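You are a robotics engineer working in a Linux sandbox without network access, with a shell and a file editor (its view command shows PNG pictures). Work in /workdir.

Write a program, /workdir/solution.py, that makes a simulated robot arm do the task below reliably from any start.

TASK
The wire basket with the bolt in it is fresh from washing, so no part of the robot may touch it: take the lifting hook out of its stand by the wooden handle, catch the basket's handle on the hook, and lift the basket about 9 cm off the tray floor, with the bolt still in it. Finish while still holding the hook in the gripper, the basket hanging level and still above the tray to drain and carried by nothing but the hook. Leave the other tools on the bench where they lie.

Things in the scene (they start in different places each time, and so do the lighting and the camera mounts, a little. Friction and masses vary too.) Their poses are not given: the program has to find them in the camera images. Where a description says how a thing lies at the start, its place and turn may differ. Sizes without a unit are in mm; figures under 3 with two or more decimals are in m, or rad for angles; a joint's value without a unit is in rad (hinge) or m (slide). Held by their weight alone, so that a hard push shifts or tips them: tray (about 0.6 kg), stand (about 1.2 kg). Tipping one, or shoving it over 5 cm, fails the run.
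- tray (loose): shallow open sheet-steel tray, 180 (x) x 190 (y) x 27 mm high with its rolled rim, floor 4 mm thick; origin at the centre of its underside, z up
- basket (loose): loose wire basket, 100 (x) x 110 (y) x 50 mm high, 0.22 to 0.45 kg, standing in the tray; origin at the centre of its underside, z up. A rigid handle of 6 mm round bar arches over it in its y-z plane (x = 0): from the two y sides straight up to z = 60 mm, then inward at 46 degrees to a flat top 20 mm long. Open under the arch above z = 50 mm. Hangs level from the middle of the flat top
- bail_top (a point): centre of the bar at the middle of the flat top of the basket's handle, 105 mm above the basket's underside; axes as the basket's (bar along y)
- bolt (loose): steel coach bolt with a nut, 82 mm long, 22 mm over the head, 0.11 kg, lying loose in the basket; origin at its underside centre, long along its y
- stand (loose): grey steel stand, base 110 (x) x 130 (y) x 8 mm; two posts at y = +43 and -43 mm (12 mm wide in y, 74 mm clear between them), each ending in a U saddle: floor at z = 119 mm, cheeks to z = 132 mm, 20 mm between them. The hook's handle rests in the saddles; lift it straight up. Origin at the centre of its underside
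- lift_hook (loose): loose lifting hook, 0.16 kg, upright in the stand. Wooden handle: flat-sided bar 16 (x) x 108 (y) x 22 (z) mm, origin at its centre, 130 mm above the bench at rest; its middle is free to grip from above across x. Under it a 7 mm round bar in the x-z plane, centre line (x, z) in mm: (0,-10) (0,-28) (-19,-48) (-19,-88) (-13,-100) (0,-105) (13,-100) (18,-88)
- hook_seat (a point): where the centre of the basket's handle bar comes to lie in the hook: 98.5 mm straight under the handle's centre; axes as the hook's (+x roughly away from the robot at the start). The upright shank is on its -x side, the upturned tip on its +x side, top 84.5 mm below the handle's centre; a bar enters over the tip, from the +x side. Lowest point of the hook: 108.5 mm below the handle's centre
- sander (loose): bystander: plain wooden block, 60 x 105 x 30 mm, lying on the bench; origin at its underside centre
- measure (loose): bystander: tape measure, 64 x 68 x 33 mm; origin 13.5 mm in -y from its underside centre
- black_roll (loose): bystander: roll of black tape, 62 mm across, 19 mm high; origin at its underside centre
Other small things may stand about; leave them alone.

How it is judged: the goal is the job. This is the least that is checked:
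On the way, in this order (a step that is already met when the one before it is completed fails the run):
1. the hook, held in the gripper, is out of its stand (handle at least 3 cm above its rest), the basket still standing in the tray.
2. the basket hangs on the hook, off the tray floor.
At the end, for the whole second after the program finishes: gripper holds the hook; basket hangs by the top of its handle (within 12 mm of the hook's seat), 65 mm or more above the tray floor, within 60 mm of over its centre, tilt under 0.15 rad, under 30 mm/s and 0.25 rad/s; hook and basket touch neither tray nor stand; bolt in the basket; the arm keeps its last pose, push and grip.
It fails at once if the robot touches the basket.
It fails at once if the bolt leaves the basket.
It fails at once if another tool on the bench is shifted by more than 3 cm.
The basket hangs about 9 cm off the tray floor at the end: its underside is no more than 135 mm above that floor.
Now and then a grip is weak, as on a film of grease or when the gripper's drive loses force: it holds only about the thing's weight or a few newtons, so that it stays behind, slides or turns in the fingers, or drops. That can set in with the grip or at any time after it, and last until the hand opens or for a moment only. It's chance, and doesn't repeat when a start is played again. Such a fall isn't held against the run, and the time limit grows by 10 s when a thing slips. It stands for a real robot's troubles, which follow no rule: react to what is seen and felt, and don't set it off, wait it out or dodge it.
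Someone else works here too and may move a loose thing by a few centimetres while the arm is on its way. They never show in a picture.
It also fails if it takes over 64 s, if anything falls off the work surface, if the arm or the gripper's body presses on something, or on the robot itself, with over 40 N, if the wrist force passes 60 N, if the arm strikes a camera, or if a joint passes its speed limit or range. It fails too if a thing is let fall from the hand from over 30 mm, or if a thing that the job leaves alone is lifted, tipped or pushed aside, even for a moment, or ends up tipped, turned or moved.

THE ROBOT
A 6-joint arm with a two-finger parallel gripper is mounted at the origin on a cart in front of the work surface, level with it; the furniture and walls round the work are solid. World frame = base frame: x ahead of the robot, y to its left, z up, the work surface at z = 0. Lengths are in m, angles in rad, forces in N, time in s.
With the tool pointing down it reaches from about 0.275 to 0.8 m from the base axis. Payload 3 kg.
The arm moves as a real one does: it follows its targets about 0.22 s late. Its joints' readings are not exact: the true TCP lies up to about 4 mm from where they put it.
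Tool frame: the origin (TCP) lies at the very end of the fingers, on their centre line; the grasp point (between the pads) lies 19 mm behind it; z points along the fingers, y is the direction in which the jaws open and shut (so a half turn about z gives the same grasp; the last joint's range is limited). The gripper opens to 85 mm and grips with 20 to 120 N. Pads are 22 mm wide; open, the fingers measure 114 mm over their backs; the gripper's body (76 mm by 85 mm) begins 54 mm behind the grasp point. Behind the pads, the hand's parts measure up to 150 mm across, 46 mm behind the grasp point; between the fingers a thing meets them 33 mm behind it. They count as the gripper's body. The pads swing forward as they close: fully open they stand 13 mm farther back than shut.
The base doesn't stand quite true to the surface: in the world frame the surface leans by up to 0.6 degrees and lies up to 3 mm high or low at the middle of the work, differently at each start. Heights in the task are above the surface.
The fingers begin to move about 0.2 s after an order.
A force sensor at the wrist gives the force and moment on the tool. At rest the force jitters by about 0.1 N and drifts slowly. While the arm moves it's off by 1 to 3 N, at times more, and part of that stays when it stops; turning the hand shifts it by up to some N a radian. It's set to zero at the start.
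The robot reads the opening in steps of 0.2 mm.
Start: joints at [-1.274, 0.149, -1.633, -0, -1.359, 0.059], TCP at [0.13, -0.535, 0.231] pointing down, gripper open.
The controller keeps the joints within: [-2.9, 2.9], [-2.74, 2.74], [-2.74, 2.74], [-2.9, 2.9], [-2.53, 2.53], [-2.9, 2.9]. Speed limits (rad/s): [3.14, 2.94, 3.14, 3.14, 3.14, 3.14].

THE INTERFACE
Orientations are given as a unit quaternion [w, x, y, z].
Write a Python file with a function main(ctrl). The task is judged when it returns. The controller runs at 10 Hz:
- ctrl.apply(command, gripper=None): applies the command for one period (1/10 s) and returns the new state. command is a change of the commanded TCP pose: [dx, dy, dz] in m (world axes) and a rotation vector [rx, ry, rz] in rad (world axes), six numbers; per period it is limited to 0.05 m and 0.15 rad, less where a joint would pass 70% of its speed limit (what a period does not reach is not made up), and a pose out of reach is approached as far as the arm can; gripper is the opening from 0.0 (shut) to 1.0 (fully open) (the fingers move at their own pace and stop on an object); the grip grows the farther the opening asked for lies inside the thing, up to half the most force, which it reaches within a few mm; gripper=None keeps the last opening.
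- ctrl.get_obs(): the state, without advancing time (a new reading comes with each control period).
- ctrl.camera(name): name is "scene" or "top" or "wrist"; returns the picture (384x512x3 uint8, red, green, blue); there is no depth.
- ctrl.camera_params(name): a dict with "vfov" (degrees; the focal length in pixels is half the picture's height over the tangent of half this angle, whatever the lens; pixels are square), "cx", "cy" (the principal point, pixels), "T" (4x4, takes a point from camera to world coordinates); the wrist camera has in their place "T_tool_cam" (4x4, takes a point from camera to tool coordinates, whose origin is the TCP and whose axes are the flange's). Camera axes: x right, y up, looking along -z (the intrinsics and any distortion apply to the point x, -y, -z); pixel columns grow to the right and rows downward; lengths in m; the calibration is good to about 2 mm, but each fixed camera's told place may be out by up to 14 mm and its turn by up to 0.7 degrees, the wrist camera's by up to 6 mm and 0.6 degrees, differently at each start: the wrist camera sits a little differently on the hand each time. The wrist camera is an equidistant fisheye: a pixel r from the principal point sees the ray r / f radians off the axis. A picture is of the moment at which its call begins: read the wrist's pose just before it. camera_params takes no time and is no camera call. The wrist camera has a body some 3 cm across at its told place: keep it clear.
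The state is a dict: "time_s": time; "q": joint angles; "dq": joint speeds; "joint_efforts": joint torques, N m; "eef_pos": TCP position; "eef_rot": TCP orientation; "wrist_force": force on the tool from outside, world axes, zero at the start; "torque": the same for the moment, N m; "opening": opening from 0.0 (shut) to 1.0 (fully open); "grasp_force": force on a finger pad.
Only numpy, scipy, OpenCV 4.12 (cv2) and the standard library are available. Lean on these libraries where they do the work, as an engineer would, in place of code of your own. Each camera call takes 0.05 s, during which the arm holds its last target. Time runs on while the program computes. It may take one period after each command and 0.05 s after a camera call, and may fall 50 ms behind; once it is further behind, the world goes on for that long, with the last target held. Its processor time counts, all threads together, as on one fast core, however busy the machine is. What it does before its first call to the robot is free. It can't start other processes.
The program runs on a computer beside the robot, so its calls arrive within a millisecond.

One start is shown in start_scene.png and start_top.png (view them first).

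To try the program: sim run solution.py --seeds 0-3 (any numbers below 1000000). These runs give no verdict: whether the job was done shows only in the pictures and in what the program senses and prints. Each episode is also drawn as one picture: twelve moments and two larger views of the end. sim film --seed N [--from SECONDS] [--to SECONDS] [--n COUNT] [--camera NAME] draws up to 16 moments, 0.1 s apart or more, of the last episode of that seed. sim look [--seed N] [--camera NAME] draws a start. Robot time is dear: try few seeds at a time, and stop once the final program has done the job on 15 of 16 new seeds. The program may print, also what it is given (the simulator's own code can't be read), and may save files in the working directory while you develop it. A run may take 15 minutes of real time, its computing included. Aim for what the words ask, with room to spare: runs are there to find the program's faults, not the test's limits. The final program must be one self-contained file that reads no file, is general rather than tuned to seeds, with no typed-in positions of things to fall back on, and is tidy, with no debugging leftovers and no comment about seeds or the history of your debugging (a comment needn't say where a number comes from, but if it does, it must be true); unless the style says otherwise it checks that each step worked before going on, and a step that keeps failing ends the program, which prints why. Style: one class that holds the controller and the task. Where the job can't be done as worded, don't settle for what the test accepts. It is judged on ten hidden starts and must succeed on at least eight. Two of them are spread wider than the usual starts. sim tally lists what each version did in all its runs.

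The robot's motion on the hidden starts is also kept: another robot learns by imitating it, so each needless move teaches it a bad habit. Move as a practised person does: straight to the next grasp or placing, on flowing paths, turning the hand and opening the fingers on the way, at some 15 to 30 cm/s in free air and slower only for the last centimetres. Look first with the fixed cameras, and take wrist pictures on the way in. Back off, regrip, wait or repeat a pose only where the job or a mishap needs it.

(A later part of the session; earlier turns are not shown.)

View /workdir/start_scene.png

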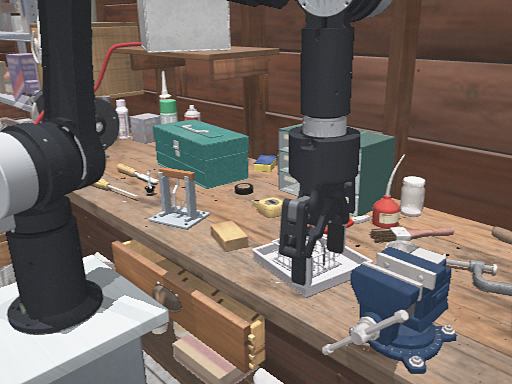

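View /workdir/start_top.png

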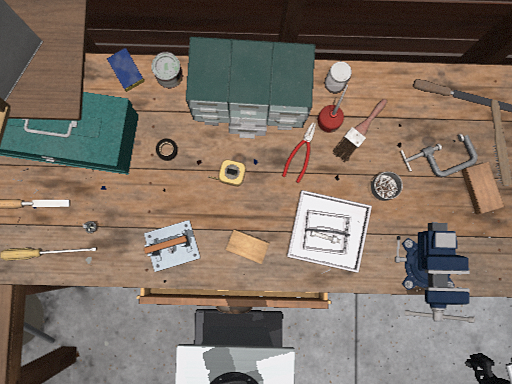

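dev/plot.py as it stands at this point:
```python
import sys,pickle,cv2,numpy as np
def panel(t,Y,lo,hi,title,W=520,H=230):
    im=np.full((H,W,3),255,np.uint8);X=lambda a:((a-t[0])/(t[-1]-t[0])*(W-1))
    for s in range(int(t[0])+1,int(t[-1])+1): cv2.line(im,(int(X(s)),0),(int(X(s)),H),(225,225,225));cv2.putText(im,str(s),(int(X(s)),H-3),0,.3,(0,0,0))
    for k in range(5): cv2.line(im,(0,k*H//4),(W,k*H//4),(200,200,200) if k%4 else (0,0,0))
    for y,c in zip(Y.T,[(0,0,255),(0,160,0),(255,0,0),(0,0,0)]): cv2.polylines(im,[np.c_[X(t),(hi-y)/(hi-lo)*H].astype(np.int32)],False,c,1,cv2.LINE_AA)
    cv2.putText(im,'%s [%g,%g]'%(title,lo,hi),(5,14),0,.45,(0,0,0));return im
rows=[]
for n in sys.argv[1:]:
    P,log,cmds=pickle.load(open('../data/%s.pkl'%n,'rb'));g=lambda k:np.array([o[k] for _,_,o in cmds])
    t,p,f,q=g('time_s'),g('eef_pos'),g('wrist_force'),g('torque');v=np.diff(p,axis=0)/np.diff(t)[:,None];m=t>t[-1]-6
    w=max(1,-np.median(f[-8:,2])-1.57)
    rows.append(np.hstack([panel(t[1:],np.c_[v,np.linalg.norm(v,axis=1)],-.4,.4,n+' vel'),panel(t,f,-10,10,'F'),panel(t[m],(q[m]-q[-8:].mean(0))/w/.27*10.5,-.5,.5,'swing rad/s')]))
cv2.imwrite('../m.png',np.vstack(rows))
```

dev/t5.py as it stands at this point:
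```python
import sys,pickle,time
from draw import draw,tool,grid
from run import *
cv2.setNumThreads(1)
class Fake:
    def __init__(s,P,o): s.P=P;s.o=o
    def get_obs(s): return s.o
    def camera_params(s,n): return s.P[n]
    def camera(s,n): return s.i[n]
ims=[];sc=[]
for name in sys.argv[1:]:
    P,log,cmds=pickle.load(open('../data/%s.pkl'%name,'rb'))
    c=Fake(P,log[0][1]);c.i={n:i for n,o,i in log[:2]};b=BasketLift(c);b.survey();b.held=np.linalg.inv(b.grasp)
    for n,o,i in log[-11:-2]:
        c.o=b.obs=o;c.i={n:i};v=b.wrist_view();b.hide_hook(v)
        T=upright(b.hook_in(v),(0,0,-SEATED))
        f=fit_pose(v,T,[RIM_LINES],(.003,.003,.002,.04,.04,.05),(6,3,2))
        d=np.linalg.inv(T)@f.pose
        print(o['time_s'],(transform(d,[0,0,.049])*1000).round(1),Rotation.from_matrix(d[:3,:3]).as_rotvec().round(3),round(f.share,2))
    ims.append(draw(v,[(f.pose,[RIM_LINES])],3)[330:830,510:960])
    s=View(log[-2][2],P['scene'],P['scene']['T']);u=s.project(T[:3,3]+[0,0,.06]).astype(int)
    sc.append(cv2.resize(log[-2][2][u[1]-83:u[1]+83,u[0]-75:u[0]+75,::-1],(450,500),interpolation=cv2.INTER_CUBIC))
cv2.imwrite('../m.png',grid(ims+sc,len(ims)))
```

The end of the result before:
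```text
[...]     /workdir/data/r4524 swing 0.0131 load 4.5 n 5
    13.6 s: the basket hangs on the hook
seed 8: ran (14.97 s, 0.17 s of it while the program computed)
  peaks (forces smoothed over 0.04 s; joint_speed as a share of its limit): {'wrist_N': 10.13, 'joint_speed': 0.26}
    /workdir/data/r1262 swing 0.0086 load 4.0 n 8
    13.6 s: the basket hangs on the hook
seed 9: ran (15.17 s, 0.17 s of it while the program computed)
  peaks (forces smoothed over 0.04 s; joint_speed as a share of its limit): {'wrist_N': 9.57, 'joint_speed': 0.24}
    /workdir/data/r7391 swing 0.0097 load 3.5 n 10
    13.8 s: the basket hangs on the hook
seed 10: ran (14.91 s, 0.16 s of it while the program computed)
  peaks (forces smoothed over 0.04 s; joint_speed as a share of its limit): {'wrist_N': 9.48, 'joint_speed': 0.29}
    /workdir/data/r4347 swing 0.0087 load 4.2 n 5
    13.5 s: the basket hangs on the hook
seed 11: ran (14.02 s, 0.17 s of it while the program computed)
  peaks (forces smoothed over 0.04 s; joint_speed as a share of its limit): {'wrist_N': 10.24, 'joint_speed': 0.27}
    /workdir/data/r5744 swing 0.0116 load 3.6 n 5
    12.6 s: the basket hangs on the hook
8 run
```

```bash
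cd /workdir/dev; R="r7304 r7328 r9367 r4524 r1262 r7391 r4347 r5744"; for r in $R; do echo == $r; f=../data/$r.txt; grep -e '#top' -e loaded -e poor -e q6 $f; grep '#hook' $f | sed -n '2p;4p;$p'; grep 'basket [0-9]' $f | cut -c1-80 | sed 's/#   basket//;s/rp.*//'; done; sed -i 's/grid(ims+sc,len(ims))/cv2.resize(grid(ims+sc,4),None,fx=.8,fy=.8,interpolation=cv2.INTER_AREA)/' t5.py; python3 t5.py $R | grep -v '#' | sed -n '10,18p'; cp ../m.png ../m2.png; python3 plot.py r7304 r7328 r1262 r7391
```

View /workdir/m2.png

View /workdir/m.png

```text
== r7304
#top [ 0.505 -0.26   0.13 ] [ 0.4433  0.1972 -0.0099] [ 0.447   0.2017 -0.0059] -0.2878754145443813
#q6 2.341458476285593
#loaded 10.7583 -0.0009816037230204744
#hook 2.5083 [ 519.1 -263.6  126.5] yaw -0.249 rp [0.001 0.   ] sh 0.96 n 54 0.91
#hook 2.8083 [ 519.3 -263.6  125.6] yaw -0.250 rp [0.001 0.   ] sh 0.96 n 54 0.92
#hook 3.7083 [ 518.7 -264.   125.7] yaw -0.249 rp [-0.  0.] sh 0.92 n 48 0.92
#   w 15 15.0 30 0.57  7.7583 [452.1 199.8   0. ] yaw -0.243 
#   w 28 27.0 30 0.68  7.9083 [453.4 200.    0. ] yaw -0.267 
#   w 30 29.0 30 0.57  8.0583 [453.7 200.3   0. ] yaw -0.267 
#   w 30 28.4 30 0.59  8.2083 [453.7 200.   -0.1] yaw -0.269 
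#   w 30 27.6 30 0.45  8.3583 [454.4 204.1   0.1] yaw -0.227 
#   w 30 29.0 30 0.65  8.5083 [453.6 200.1   0.1] yaw -0.268 
#   w 29 28.0 30 0.66  8.6583 [453.5 200.    0.2] yaw -0.267 
#   w 24 24.0 30 0.72  8.8083 [453.3 199.8   0.3] yaw -0.269 
#   w 21 21.0 30 0.7  8.9583 [453.4 200.    0.4] yaw -0.267 
#   w 20 20.0 30 0.73  9.1083 [453.2 199.9   0.3] yaw -0.267 
#   w 17 17.0 30 0.71  9.2583 [453.2 200.1   0.4] yaw -0.269 
#   w 17 17.0 30 0.75  9.4083 [453.2 199.9   0.3] yaw -0.271 
== r7328
#top [0.445 0.18  0.13 ] [ 0.4404 -0.1361 -0.013 ] [ 0.4535 -0.1315 -0.009 ] -0.1876665620558709
#q6 2.3890270520991477
#loaded 10.85 -0.0008403627697892435
#hook 3.5 [439.7 177.6 122.3] yaw -0.364 rp [-0.  0.] sh 0.89 n 50 0.94
#hook 3.8 [438.9 176.7 125.4] yaw -0.364 rp [-0.  0.] sh 0.96 n 54 0.93
#hook 4.7 [438.8 176.8 124.7] yaw -0.363 rp [0. 0.] sh 0.92 n 48 0.92
#   w 10 9.4 30 0.5  7.55 False [ 0.4378 -0.1407 -0.0064]
#   w 18 18.0 30 0.68  7.7 [ 450.4 -138.1   -2.7] yaw -0.154 
#   w 30 29.0 30 0.66  7.85 [ 450.8 -138.    -2.9] yaw -0.154 
#   w 30 28.0 30 0.66  8.0 [ 451.1 -137.9   -3.1] yaw -0.156 
#   w 30 28.0 30 0.64  8.15 [ 451.4 -137.9   -3.3] yaw -0.157 
#   w 30 29.4 30 0.63  8.3 [ 451.6 -137.7   -3.4] yaw -0.157 
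#   w 30 29.0 30 0.65  8.45 [ 451.8 -137.8   -3.6] yaw -0.157 
#   w 30 29.0 30 0.68  8.6 [ 451.7 -137.8   -3.4] yaw -0.154 
#   w 28 27.0 30 0.68  8.75 [ 451.8 -137.8   -3.2] yaw -0.153 
#   w 23 23.0 30 0.76  8.9 [ 451.8 -137.7   -3.1] yaw -0.154 
#   w 20 20.0 30 0.75  9.05 [ 451.8 -137.7   -3.1] yaw -0.153 
#   w 19 19.0 30 0.76  9.2 [ 451.8 -137.7   -3.1] yaw -0.156 
#   w 18 18.0 30 0.75  9.35 [ 451.7 -137.6   -3. ] yaw -0.151 
#   w 17 17.0 30 0.75  9.5 [ 451.7 -137.7   -3. ] yaw -0.156 
== r9367
#top [ 0.52  -0.185  0.13 ] [0.477  0.0651 0.0016] [0.4678 0.0542 0.0056] -0.2689134216219967
#q6 2.013871028537109
#loaded 10.225 -0.0004539907493485429
#hook 2.725 [ 519.4 -176.6  130.4] yaw -0.131 rp [0.001 0.   ] sh 0.96 n 54 0.92
#hook 3.025 [ 519.5 -176.6  129.4] yaw -0.129 rp [0. 0.] sh 1.00 n 56 0.93
#hook 3.775 [ 519.3 -176.8  129. ] yaw -0.128 rp [0. 0.] sh 0.96 n 54 0.94
#   w 9 6.4 30 0.54  6.925 False [ 0.4777  0.0734 -0.0003]
#   w 12 12.0 30 0.55  7.075 False [ 0.478   0.0731 -0.0002]
#   w 30 28.0 30 0.64  7.225 [468.5  62.3   3.8] yaw -0.264 
#   w 30 29.0 30 0.62  7.375 [468.5  62.3   3.7] yaw -0.265 
#   w 30 29.0 30 0.6  7.525 [468.5  62.2   3.8] yaw -0.263 
#   w 30 29.0 30 0.58  7.675 [468.5  62.2   3.8] yaw -0.264 
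#   w 30 29.0 30 0.6  7.825 [468.5  62.1   3.7] yaw -0.265 
#   w 30 28.6 30 0.64  7.975 [468.4  62.1   3.8] yaw -0.265 
#   w 30 28.9 30 0.59  8.125 [468.3  62.    4. ] yaw -0.267 
#   w 25 25.0 30 0.69  8.275 [468.2  62.1   4.1] yaw -0.266 
#   w 21 21.0 30 0.73  8.425 [468.   62.2   4. ] yaw -0.262 
#   w 20 20.0 30 0.69  8.575 [468.   62.2   4.1] yaw -0.263 
#   w 18 18.0 30 0.67  8.725 [467.9  62.2   4.1] yaw -0.264 
#   w 18 18.0 30 0.76  8.875 [468.   62.1   4. ] yaw -0.264 
== r4524
#top [0.545 0.155 0.13 ] [ 0.4227 -0.084  -0.0053] [ 0.4212 -0.0898 -0.0013] -0.25763586891645474
#q6 1.6772305584868785
#loaded 11.225 0.0012333513668499052
#hook 3.725 [543.3 159.  130. ] yaw 0.266 rp [0.002 0.   ] sh 0.95 n 53 0.91
#hook 4.025 [543.4 158.7 130.3] yaw 0.268 rp [0.002 0.   ] sh 0.95 n 53 0.93
#hook 4.775 [543.5 158.2 131. ] yaw 0.268 rp [-0.  0.] sh 0.92 n 48 0.93
#   w 5 4.0 30 0.36  6.725 False [ 0.419  -0.0783 -0.0012]
#   w 7 6.0 30 0.35  6.875 False [ 0.4189 -0.0789 -0.0013]
#   w 9 8.0 30 0.31  7.025 False [ 0.4186 -0.0791 -0.0016]
#   w 9 8.0 30 0.31  7.175 False [ 0.4185 -0.0798 -0.0016]
#   w 10 9.0 30 0.54  7.325 False [ 0.4181 -0.0809 -0.002 ]
#   w 13 12.0 30 0.52  7.475 False [ 0.4178 -0.081  -0.0026]
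#   w 16 15.1 30 0.55  7.625 [416.5 -84.9   1.2] yaw -0.249 
#   w 27 27.0 30 0.74  7.775 [416.6 -84.8   0.9] yaw -0.250 
#   w 30 29.0 30 0.61  7.925 [416.3 -84.6   0.6] yaw -0.253 
#   w 19 18.0 30 0.52  8.075 [416.6 -84.1   0.7] yaw -0.256 
#   w 30 28.0 30 0.65  8.225 [416.3 -84.1   0.9] yaw -0.251 
#   w 30 29.0 30 0.69  8.375 [416.2 -84.    0.7] yaw -0.251 
#   w 30 29.0 30 0.65  8.525 [416.3 -84.2   0.6] yaw -0.254 
#   w 30 29.0 30 0.65  8.675 [416.2 -84.2   0.7] yaw -0.251 
#   w 28 27.0 30 0.66  8.825 [416.3 -84.3   0.8] yaw -0.253 
#   w 24 24.0 30 0.7  8.975 [416.3 -84.4   0.8] yaw -0.253 
#   w 20 20.0 30 0.72  9.125 [416.3 -84.5   0.8] yaw -0.253 
#   w 19 19.0 30 0.74  9.275 [416.3 -84.5   0.7] yaw -0.253 
#   w 18 18.0 30 0.72  9.425 [416.2 -84.6   0.9] yaw -0.252 
#   w 18 17.9 30 0.76  9.575 [416.3 -84.6   0.9] yaw -0.252 
== r1262
#top [ 0.43  -0.255  0.13 ] [ 0.4452  0.2192 -0.0001] [0.4458 0.2093 0.0039] 0.043959427828882076
#q6 2.024515075210075
#loaded 10.7167 0.0009484140514352257
#hook 2.3167 [ 432.7 -244.2  127.5] yaw -0.102 rp [0.001 0.   ] sh 1.00 n 56 0.91
#hook 2.6167 [ 432.2 -244.6  127.6] yaw -0.102 rp [0.001 0.   ] sh 0.98 n 55 0.93
#hook 3.3667 [ 432.4 -245.   128.3] yaw -0.102 rp [-0.  0.] sh 0.98 n 51 0.92
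#   w 26 26.0 30 0.52  7.4167 [443.  216.4  -0.4] yaw -0.001 
#   w 30 29.0 30 0.61  7.5667 [442.6 219.9  -0.2] yaw 0.047 
#   w 30 29.0 30 0.66  7.7167 [442.6 220.   -0.2] yaw 0.047 
#   w 30 29.0 30 0.61  7.8667 [442.7 220.   -0.3] yaw 0.047 
#   w 30 29.0 30 0.62  8.0167 [442.7 220.1  -0.5] yaw 0.044 
#   w 30 29.0 30 0.66  8.1667 [442.7 219.9  -0.5] yaw 0.047 
#   w 28 27.0 30 0.66  8.3167 [442.9 219.8  -0.2] yaw 0.044 
#   w 24 24.0 30 0.72  8.4667 [442.9 220.    0. ] yaw 0.045 
#   w 21 21.0 30 0.74  8.6167 [442.9 219.9   0.3] yaw 0.046 
#   w 20 20.0 30 0.69  8.7667 [443.  219.8   0.4] yaw 0.042 
#   w 17 17.0 30 0.63  8.9167 [443.  220.    0.5] yaw 0.048 
#   w 17 17.0 30 0.73  9.0667 [443. 220.   1.] yaw 0.046 
== r7391
#top [0.605 0.115 0.13 ] [ 0.4321 -0.0536 -0.002 ] [ 0.4305 -0.055   0.002 ] -0.03984673190679181
#q6 1.5423092593868633
#loaded 10.625 -0.0016928106293013223
#hook 3.725 [589.7 118.  118.1] yaw 0.343 rp [0. 0.] sh 0.89 n 50 0.92
#hook 4.025 [589.5 113.9 123.5] yaw 0.339 rp [-0.001  0.   ] sh 0.93 n 52 0.93
#hook 4.775 [589.8 113.8 124. ] yaw 0.340 rp [-0. -0.] sh 0.94 n 49 0.93
#   w 13 7.0 30 0.29  6.725 False [ 0.4219 -0.0596  0.0005]
#   w 19 17.7 30 0.71  6.875 [416.8 -60.3   5.2] yaw -0.028 
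#   w 30 30.0 30 0.77  7.025 [416.7 -60.4   5.4] yaw -0.032 
#   w 30 29.4 30 0.53  7.175 [419.1 -58.6   8.9] yaw -0.040 
#   w 30 30.0 30 0.56  7.325 [415.9 -60.6   5.3] yaw -0.039 
#   w 30 30.0 30 0.74  7.475 [415.2 -61.7   4.2] yaw -0.028 
#   w 30 28.2 30 0.69  7.625 [415.1 -61.8   3.8] yaw -0.025 
#   w 30 27.0 30 0.51  7.775 [415.1 -61.9   2.9] yaw -0.028 
#   w 16 16.0 30 0.34  7.925 False [ 0.4156 -0.0615 -0.0018]
#   w 12 12.0 30 0.52  8.075 False [ 0.4158 -0.0613 -0.0028]
#   w 30 28.0 30 0.63  8.225 [415.7 -61.6   0.5] yaw -0.032 
#   w 30 28.3 30 0.54  8.375 [416.1 -61.2  -0.3] yaw -0.032 
#   w 30 28.5 30 0.63  8.525 [416.3 -60.7  -0.5] yaw -0.030 
#   w 29 27.2 30 0.68  8.675 [416.2 -60.6  -0.2] yaw -0.029 
#   w 24 24.0 30 0.75  8.825 [416.2 -60.4   0. ] yaw -0.029 
#   w 20 20.0 30 0.72  8.975 [416.3 -60.3   0.3] yaw -0.031 
#   w 19 19.0 30 0.73  9.125 [416.3 -60.2   0.6] yaw -0.033 
#   w 18 18.0 30 0.7  9.275 [416.4 -60.2   0.7] yaw -0.030 
#   w 18 18.0 30 0.68  9.425 [416.5 -60.2   1.2] yaw -0.031 
== r4347
#top [ 0.405 -0.305  0.13 ] [ 0.5268  0.1863 -0.0025] [0.5392 0.1883 0.0015] -0.18993337467239713
#q6 2.155618916140818
#loaded 11.1083 0.0026497945988651905
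#hook 1.8083 [ 411.2 -309.2  124.4] yaw 0.277 rp [ 0. -0.] sh 0.89 n 25 0.96
#hook 2.1083 [ 409.4 -310.9  127.5] yaw 0.280 rp [0.001 0.   ] sh 1.00 n 56 0.9
#hook 3.3083 [ 408.7 -311.8  130.9] yaw 0.281 rp [-0.  0.] sh 1.00 n 50 0.93
#   w 24 24.0 30 0.77  7.5083 [539.1 186.5   2.7] yaw -0.173 
#   w 30 29.7 30 0.73  7.6583 [539.1 186.4   2.9] yaw -0.176 
#   w 30 29.7 30 0.73  7.8083 [539.1 186.3   3.1] yaw -0.175 
#   w 30 30.0 30 0.73  7.9583 [539.1 186.3   3.1] yaw -0.175 
#   w 30 29.3 30 0.76  8.1083 [539.1 186.3   3. ] yaw -0.175 
#   w 30 29.0 30 0.73  8.2583 [538.9 186.5   3.2] yaw -0.174 
#   w 29 28.5 30 0.66  8.4083 [538.7 186.3   3.4] yaw -0.176 
#   w 23 22.5 30 0.74  8.5583 [538.7 186.6   3.3] yaw -0.174 
#   w 20 19.1 30 0.65  8.7083 [538.5 186.8   3.4] yaw -0.172 
#   w 19 17.7 30 0.75  8.8583 [538.6 186.7   3.5] yaw -0.174 
#   w 17 15.3 30 0.79  9.0083 [538.4 186.7   3.4] yaw -0.172 
#   w 16 14.3 30 0.81  9.1583 [538.4 186.7   3.3] yaw -0.175 
== r5744
#top [ 0.48  -0.265  0.13 ] [ 0.432   0.1306 -0.0067] [ 0.4329  0.1262 -0.0027] -0.20571339432197447
#q6 2.1191513578087213
#loaded 10.225 -0.003160527186365558
#hook 2.425 [ 497.9 -263.7  123. ] yaw -0.293 rp [0.002 0.   ] sh 0.93 n 52 0.9
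#hook 2.725 [ 495.8 -265.4  124.7] yaw -0.294 rp [0.001 0.   ] sh 0.98 n 55 0.92
#hook 3.625 [ 496.1 -265.7  123. ] yaw -0.293 rp [0. 0.] sh 0.95 n 53 0.92
#   w 28 27.0 30 0.61  7.525 [447.2 130.8  -2.2] yaw -0.207 
#   w 30 29.0 30 0.71  7.675 [447.7 129.8  -3. ] yaw -0.207 
#   w 30 29.0 30 0.72  7.825 [448.1 129.3  -3.4] yaw -0.205 
#   w 30 29.0 30 0.75  7.975 [448.1 129.1  -3.6] yaw -0.208 
#   w 30 29.0 30 0.75  8.125 [448.8 129.5  -4.1] yaw -0.209 
#   w 30 29.0 30 0.73  8.275 [448.7 129.1  -4. ] yaw -0.206 
#   w 30 28.0 30 0.68  8.425 [448.5 129.1  -4.1] yaw -0.206 
#   w 26 26.0 30 0.71  8.575 [448.6 128.9  -3.8] yaw -0.208 
#   w 22 22.0 30 0.68  8.725 [448.7 129.   -3.2] yaw -0.210 
#   w 21 21.0 30 0.67  8.875 [448.6 128.9  -2.9] yaw -0.209 
#   w 18 18.0 30 0.69  9.025 [449.1 128.9  -2.6] yaw -0.214 
#   w 19 19.0 30 0.63  9.175 [449.4 128.9  -1.3] yaw -0.213 
14.9 [ 1.4 -0.7 49.9] [-0.056  0.025  0.008] 0.85
15.05 [ 1.4 -0.7 49.8] [-0.056  0.026  0.009] 0.85
15.2 [ 1.5 -0.7 49.8] [-0.052  0.026  0.009] 0.85
15.35 [ 1.5 -0.7 49.7] [-0.052  0.026  0.01 ] 0.85
15.5 [ 1.4 -0.7 49.8] [-0.053  0.025  0.009] 0.85
15.65 [ 1.4 -0.7 49.9] [-0.058  0.023  0.007] 0.85
15.8 [ 1.4 -0.7 49.9] [-0.055  0.024  0.008] 0.85
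15.95 [ 1.4 -0.7 49.8] [-0.054  0.025  0.009] 0.85
16.1 [ 1.4 -0.7 49.8] [-0.056  0.025  0.008] 0.84
```

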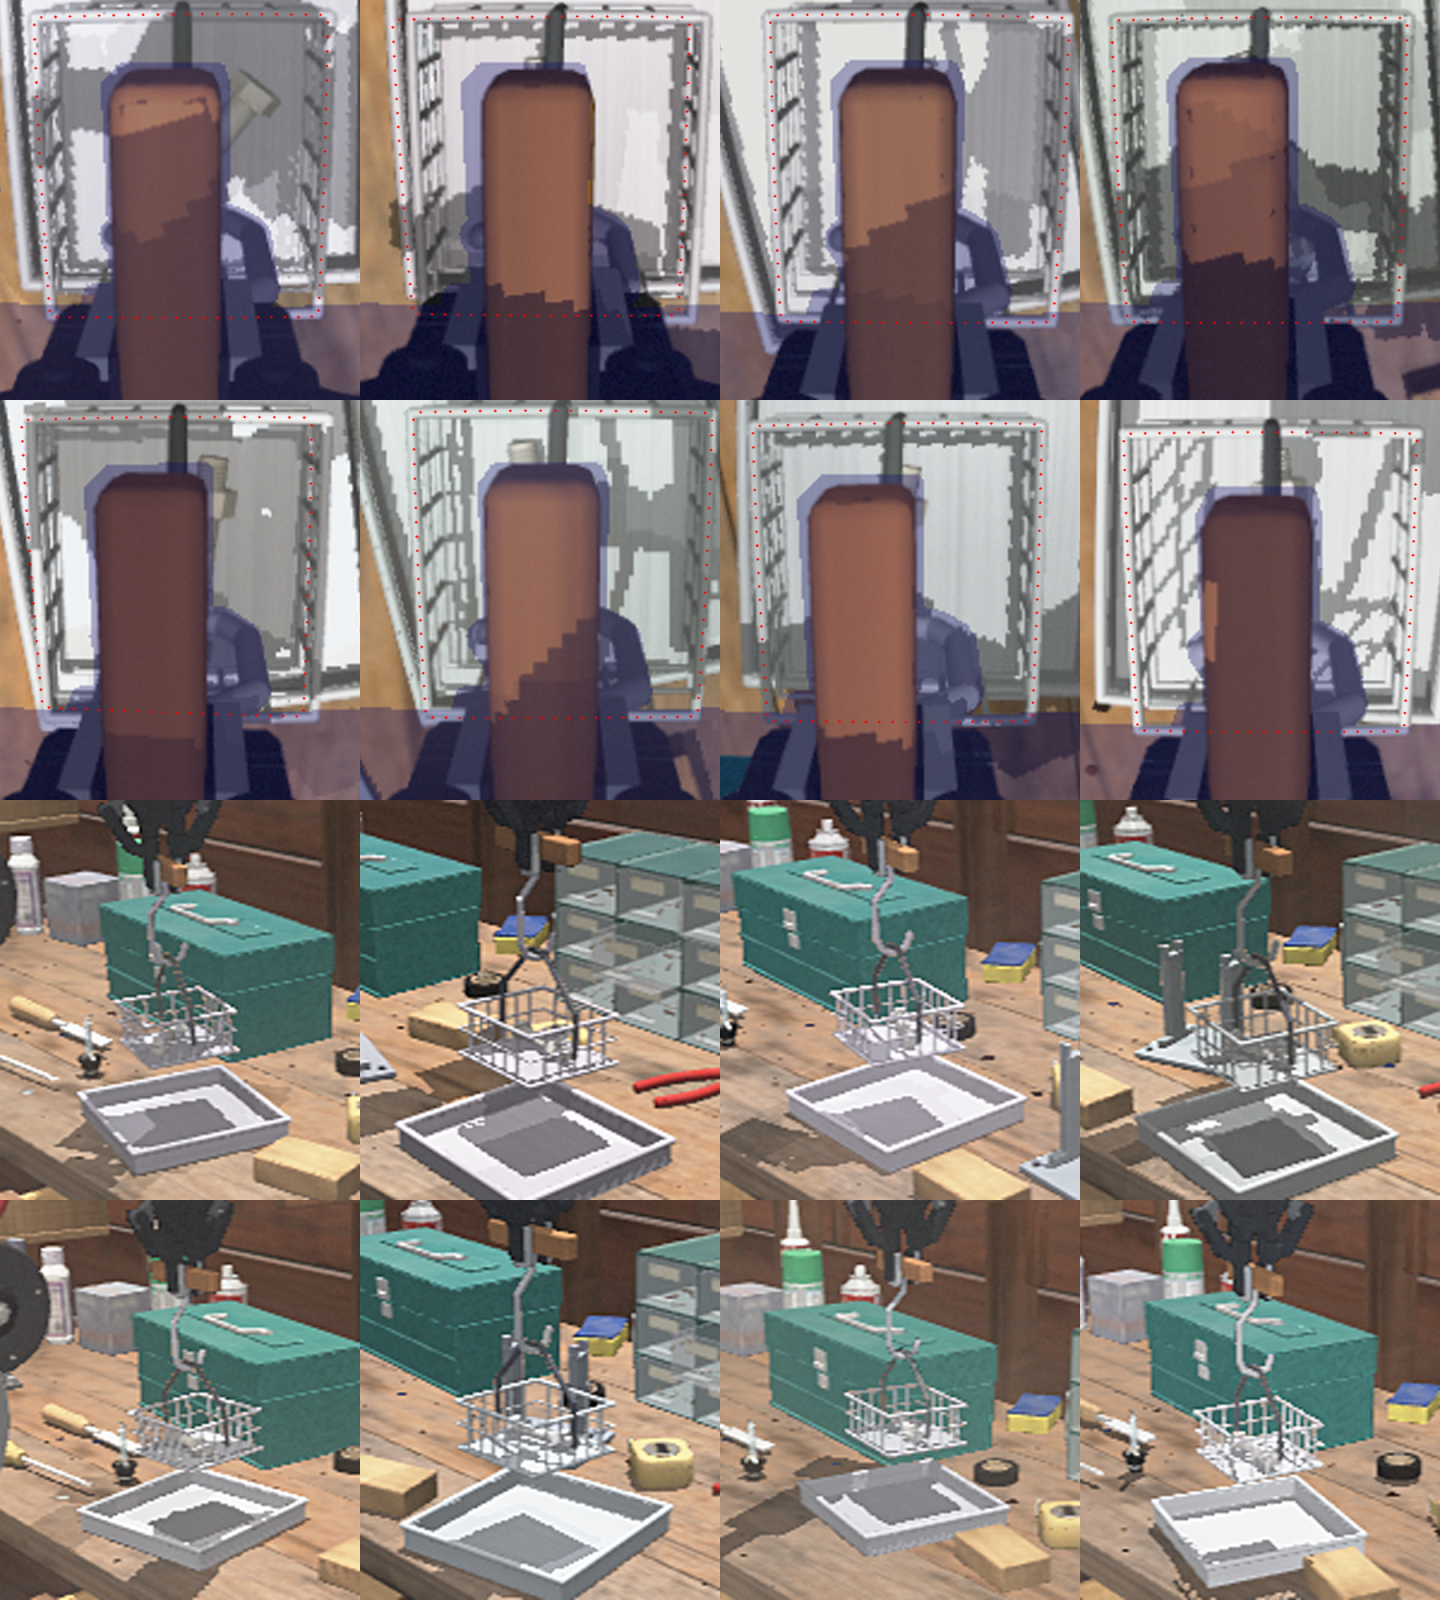

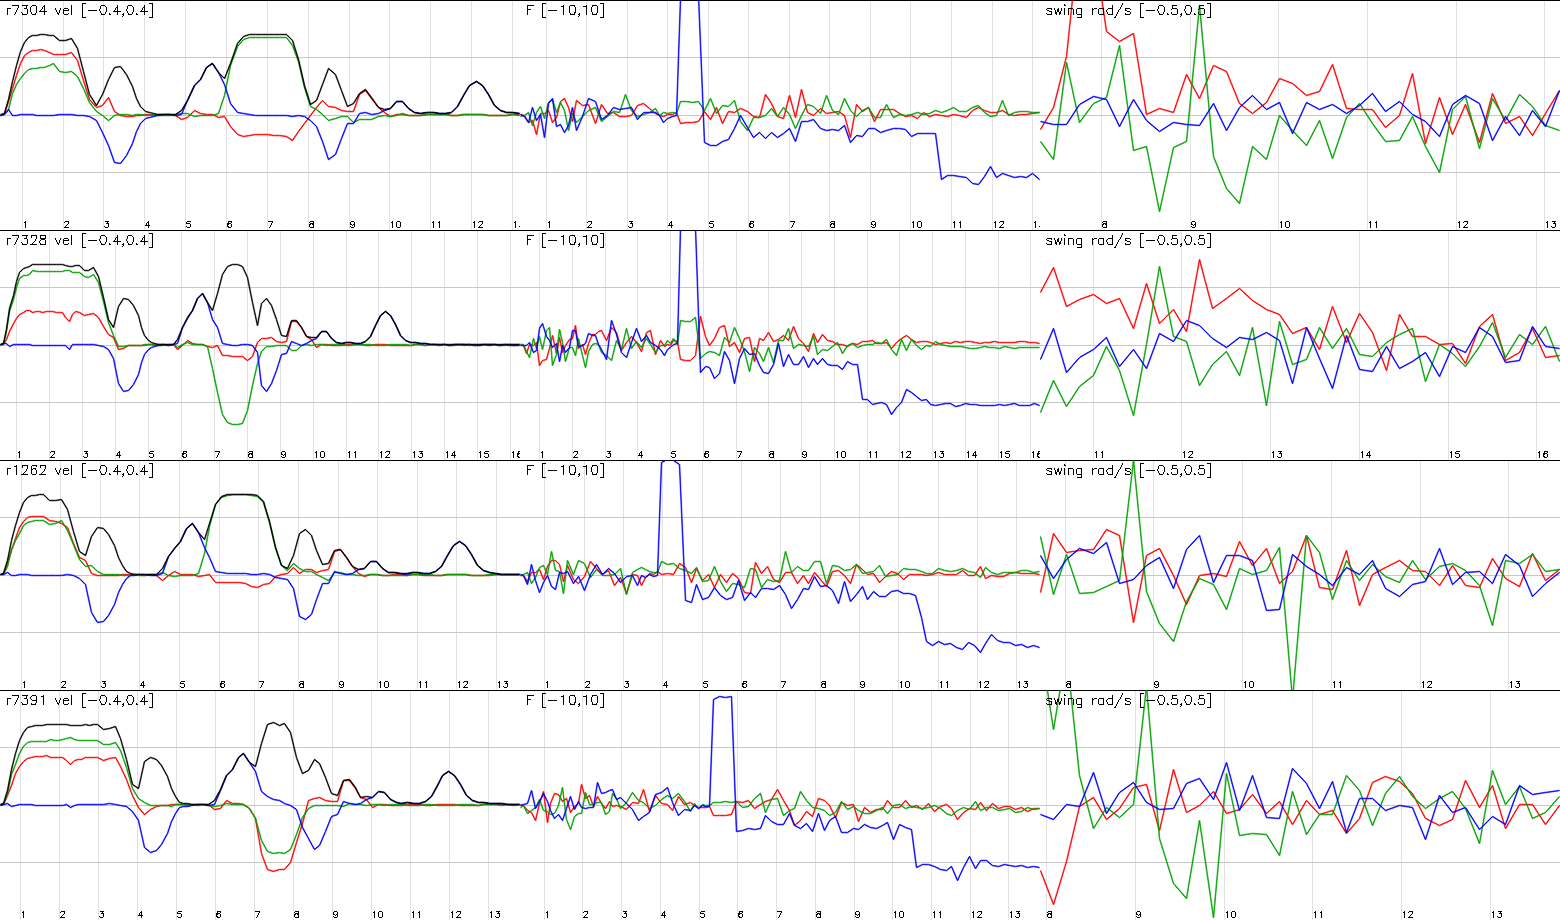

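```bash
cd /workdir/dev; python3 - <<'E'
import re,glob,numpy as np,pickle
np.set_printoptions(precision=4,suppress=True)
for f in sorted(glob.glob('../data/r*.txt')):
    a=np.array([[float(x) for x in re.findall(r'-?\d+\.?\d*',l)][:9] for l in open(f) if l.startswith('#held') and 'poor' not in l])
    d=a-a[0];P,log,cmds=pickle.load(open(f[:-3]+'pkl','rb'))
    print(f,np.abs(d[:,1:4]).max(0),np.abs(d[:,6]).max().round(3),a[0,1:7],a[:,7].min(),np.std([o['torque'][2] for _,_,o in cmds[-12:]]).round(4), min(o['grasp_force'] for _,_,o in cmds if o['time_s']>=a[0,0]))
E
```

```text
../data/r0681.txt [0.3 0.4 2.9] 0.035 [ 0.    -0.1    0.2    0.001  0.     0.002] 0.71 0.0054 58.434011936187744
../data/r1140.txt [0.2 0.2 1.3] 0.027 [ 0.    -0.1    0.8    0.001  0.     0.006] 0.87 0.0069 58.441917300224304
../data/r1262.txt [0.2 0.4 1.8] 0.013 [ 0.     0.     0.2   -0.002 -0.     0.005] 0.9 0.0067 58.42374086380005
../data/r3064.txt [0.2 0.3 2. ] 0.007 [ 0.2    0.2   -0.7    0.    -0.    -0.006] 0.94 0.0061 58.42057406902313
../data/r4347.txt [0.2 0.3 1.7] 0.015 [ 0.2    0.4   -3.1    0.003  0.     0.011] 0.96 0.0074 58.42014133930206
../data/r4524.txt [0.2 0.5 2.1] 0.011 [ 0.1   -0.2    0.4    0.004  0.     0.01 ] 0.85 0.009 58.382381200790405
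../data/r4602.txt [0.4 0.8 2.1] 0.015 [ 0.3   -0.2    0.6   -0.004 -0.     0.001] 0.81 0.0054 58.42061519622803
../data/r5744.txt [0.5 0.5 2. ] 0.018 [ 0.5    0.     1.4   -0.002  0.    -0.014] 0.84 0.0066 58.365517258644104
../data/r7304.txt [0.4 1.1 3.5] 0.124 [-0.1    0.     0.3    0.007 -0.    -0.015] 0.8 0.0067 58.335628509521484
../data/r7328.txt [1.8 0.3 1.5] 0.017 [-1.5    0.3   -0.5   -0.003  0.    -0.012] 0.88 0.0058 58.361740708351135
../data/r7391.txt [0.3 0.8 2.2] 0.042 [ 0.2    0.3    0.6   -0.     0.    -0.019] 0.86 0.0069 58.364646434783936
../data/r9367.txt [0.2 0.3 1.8] 0.018 [ 0.1    0.1    0.1    0.002 -0.    -0.003] 0.93 0.0115 58.37402164936066
```

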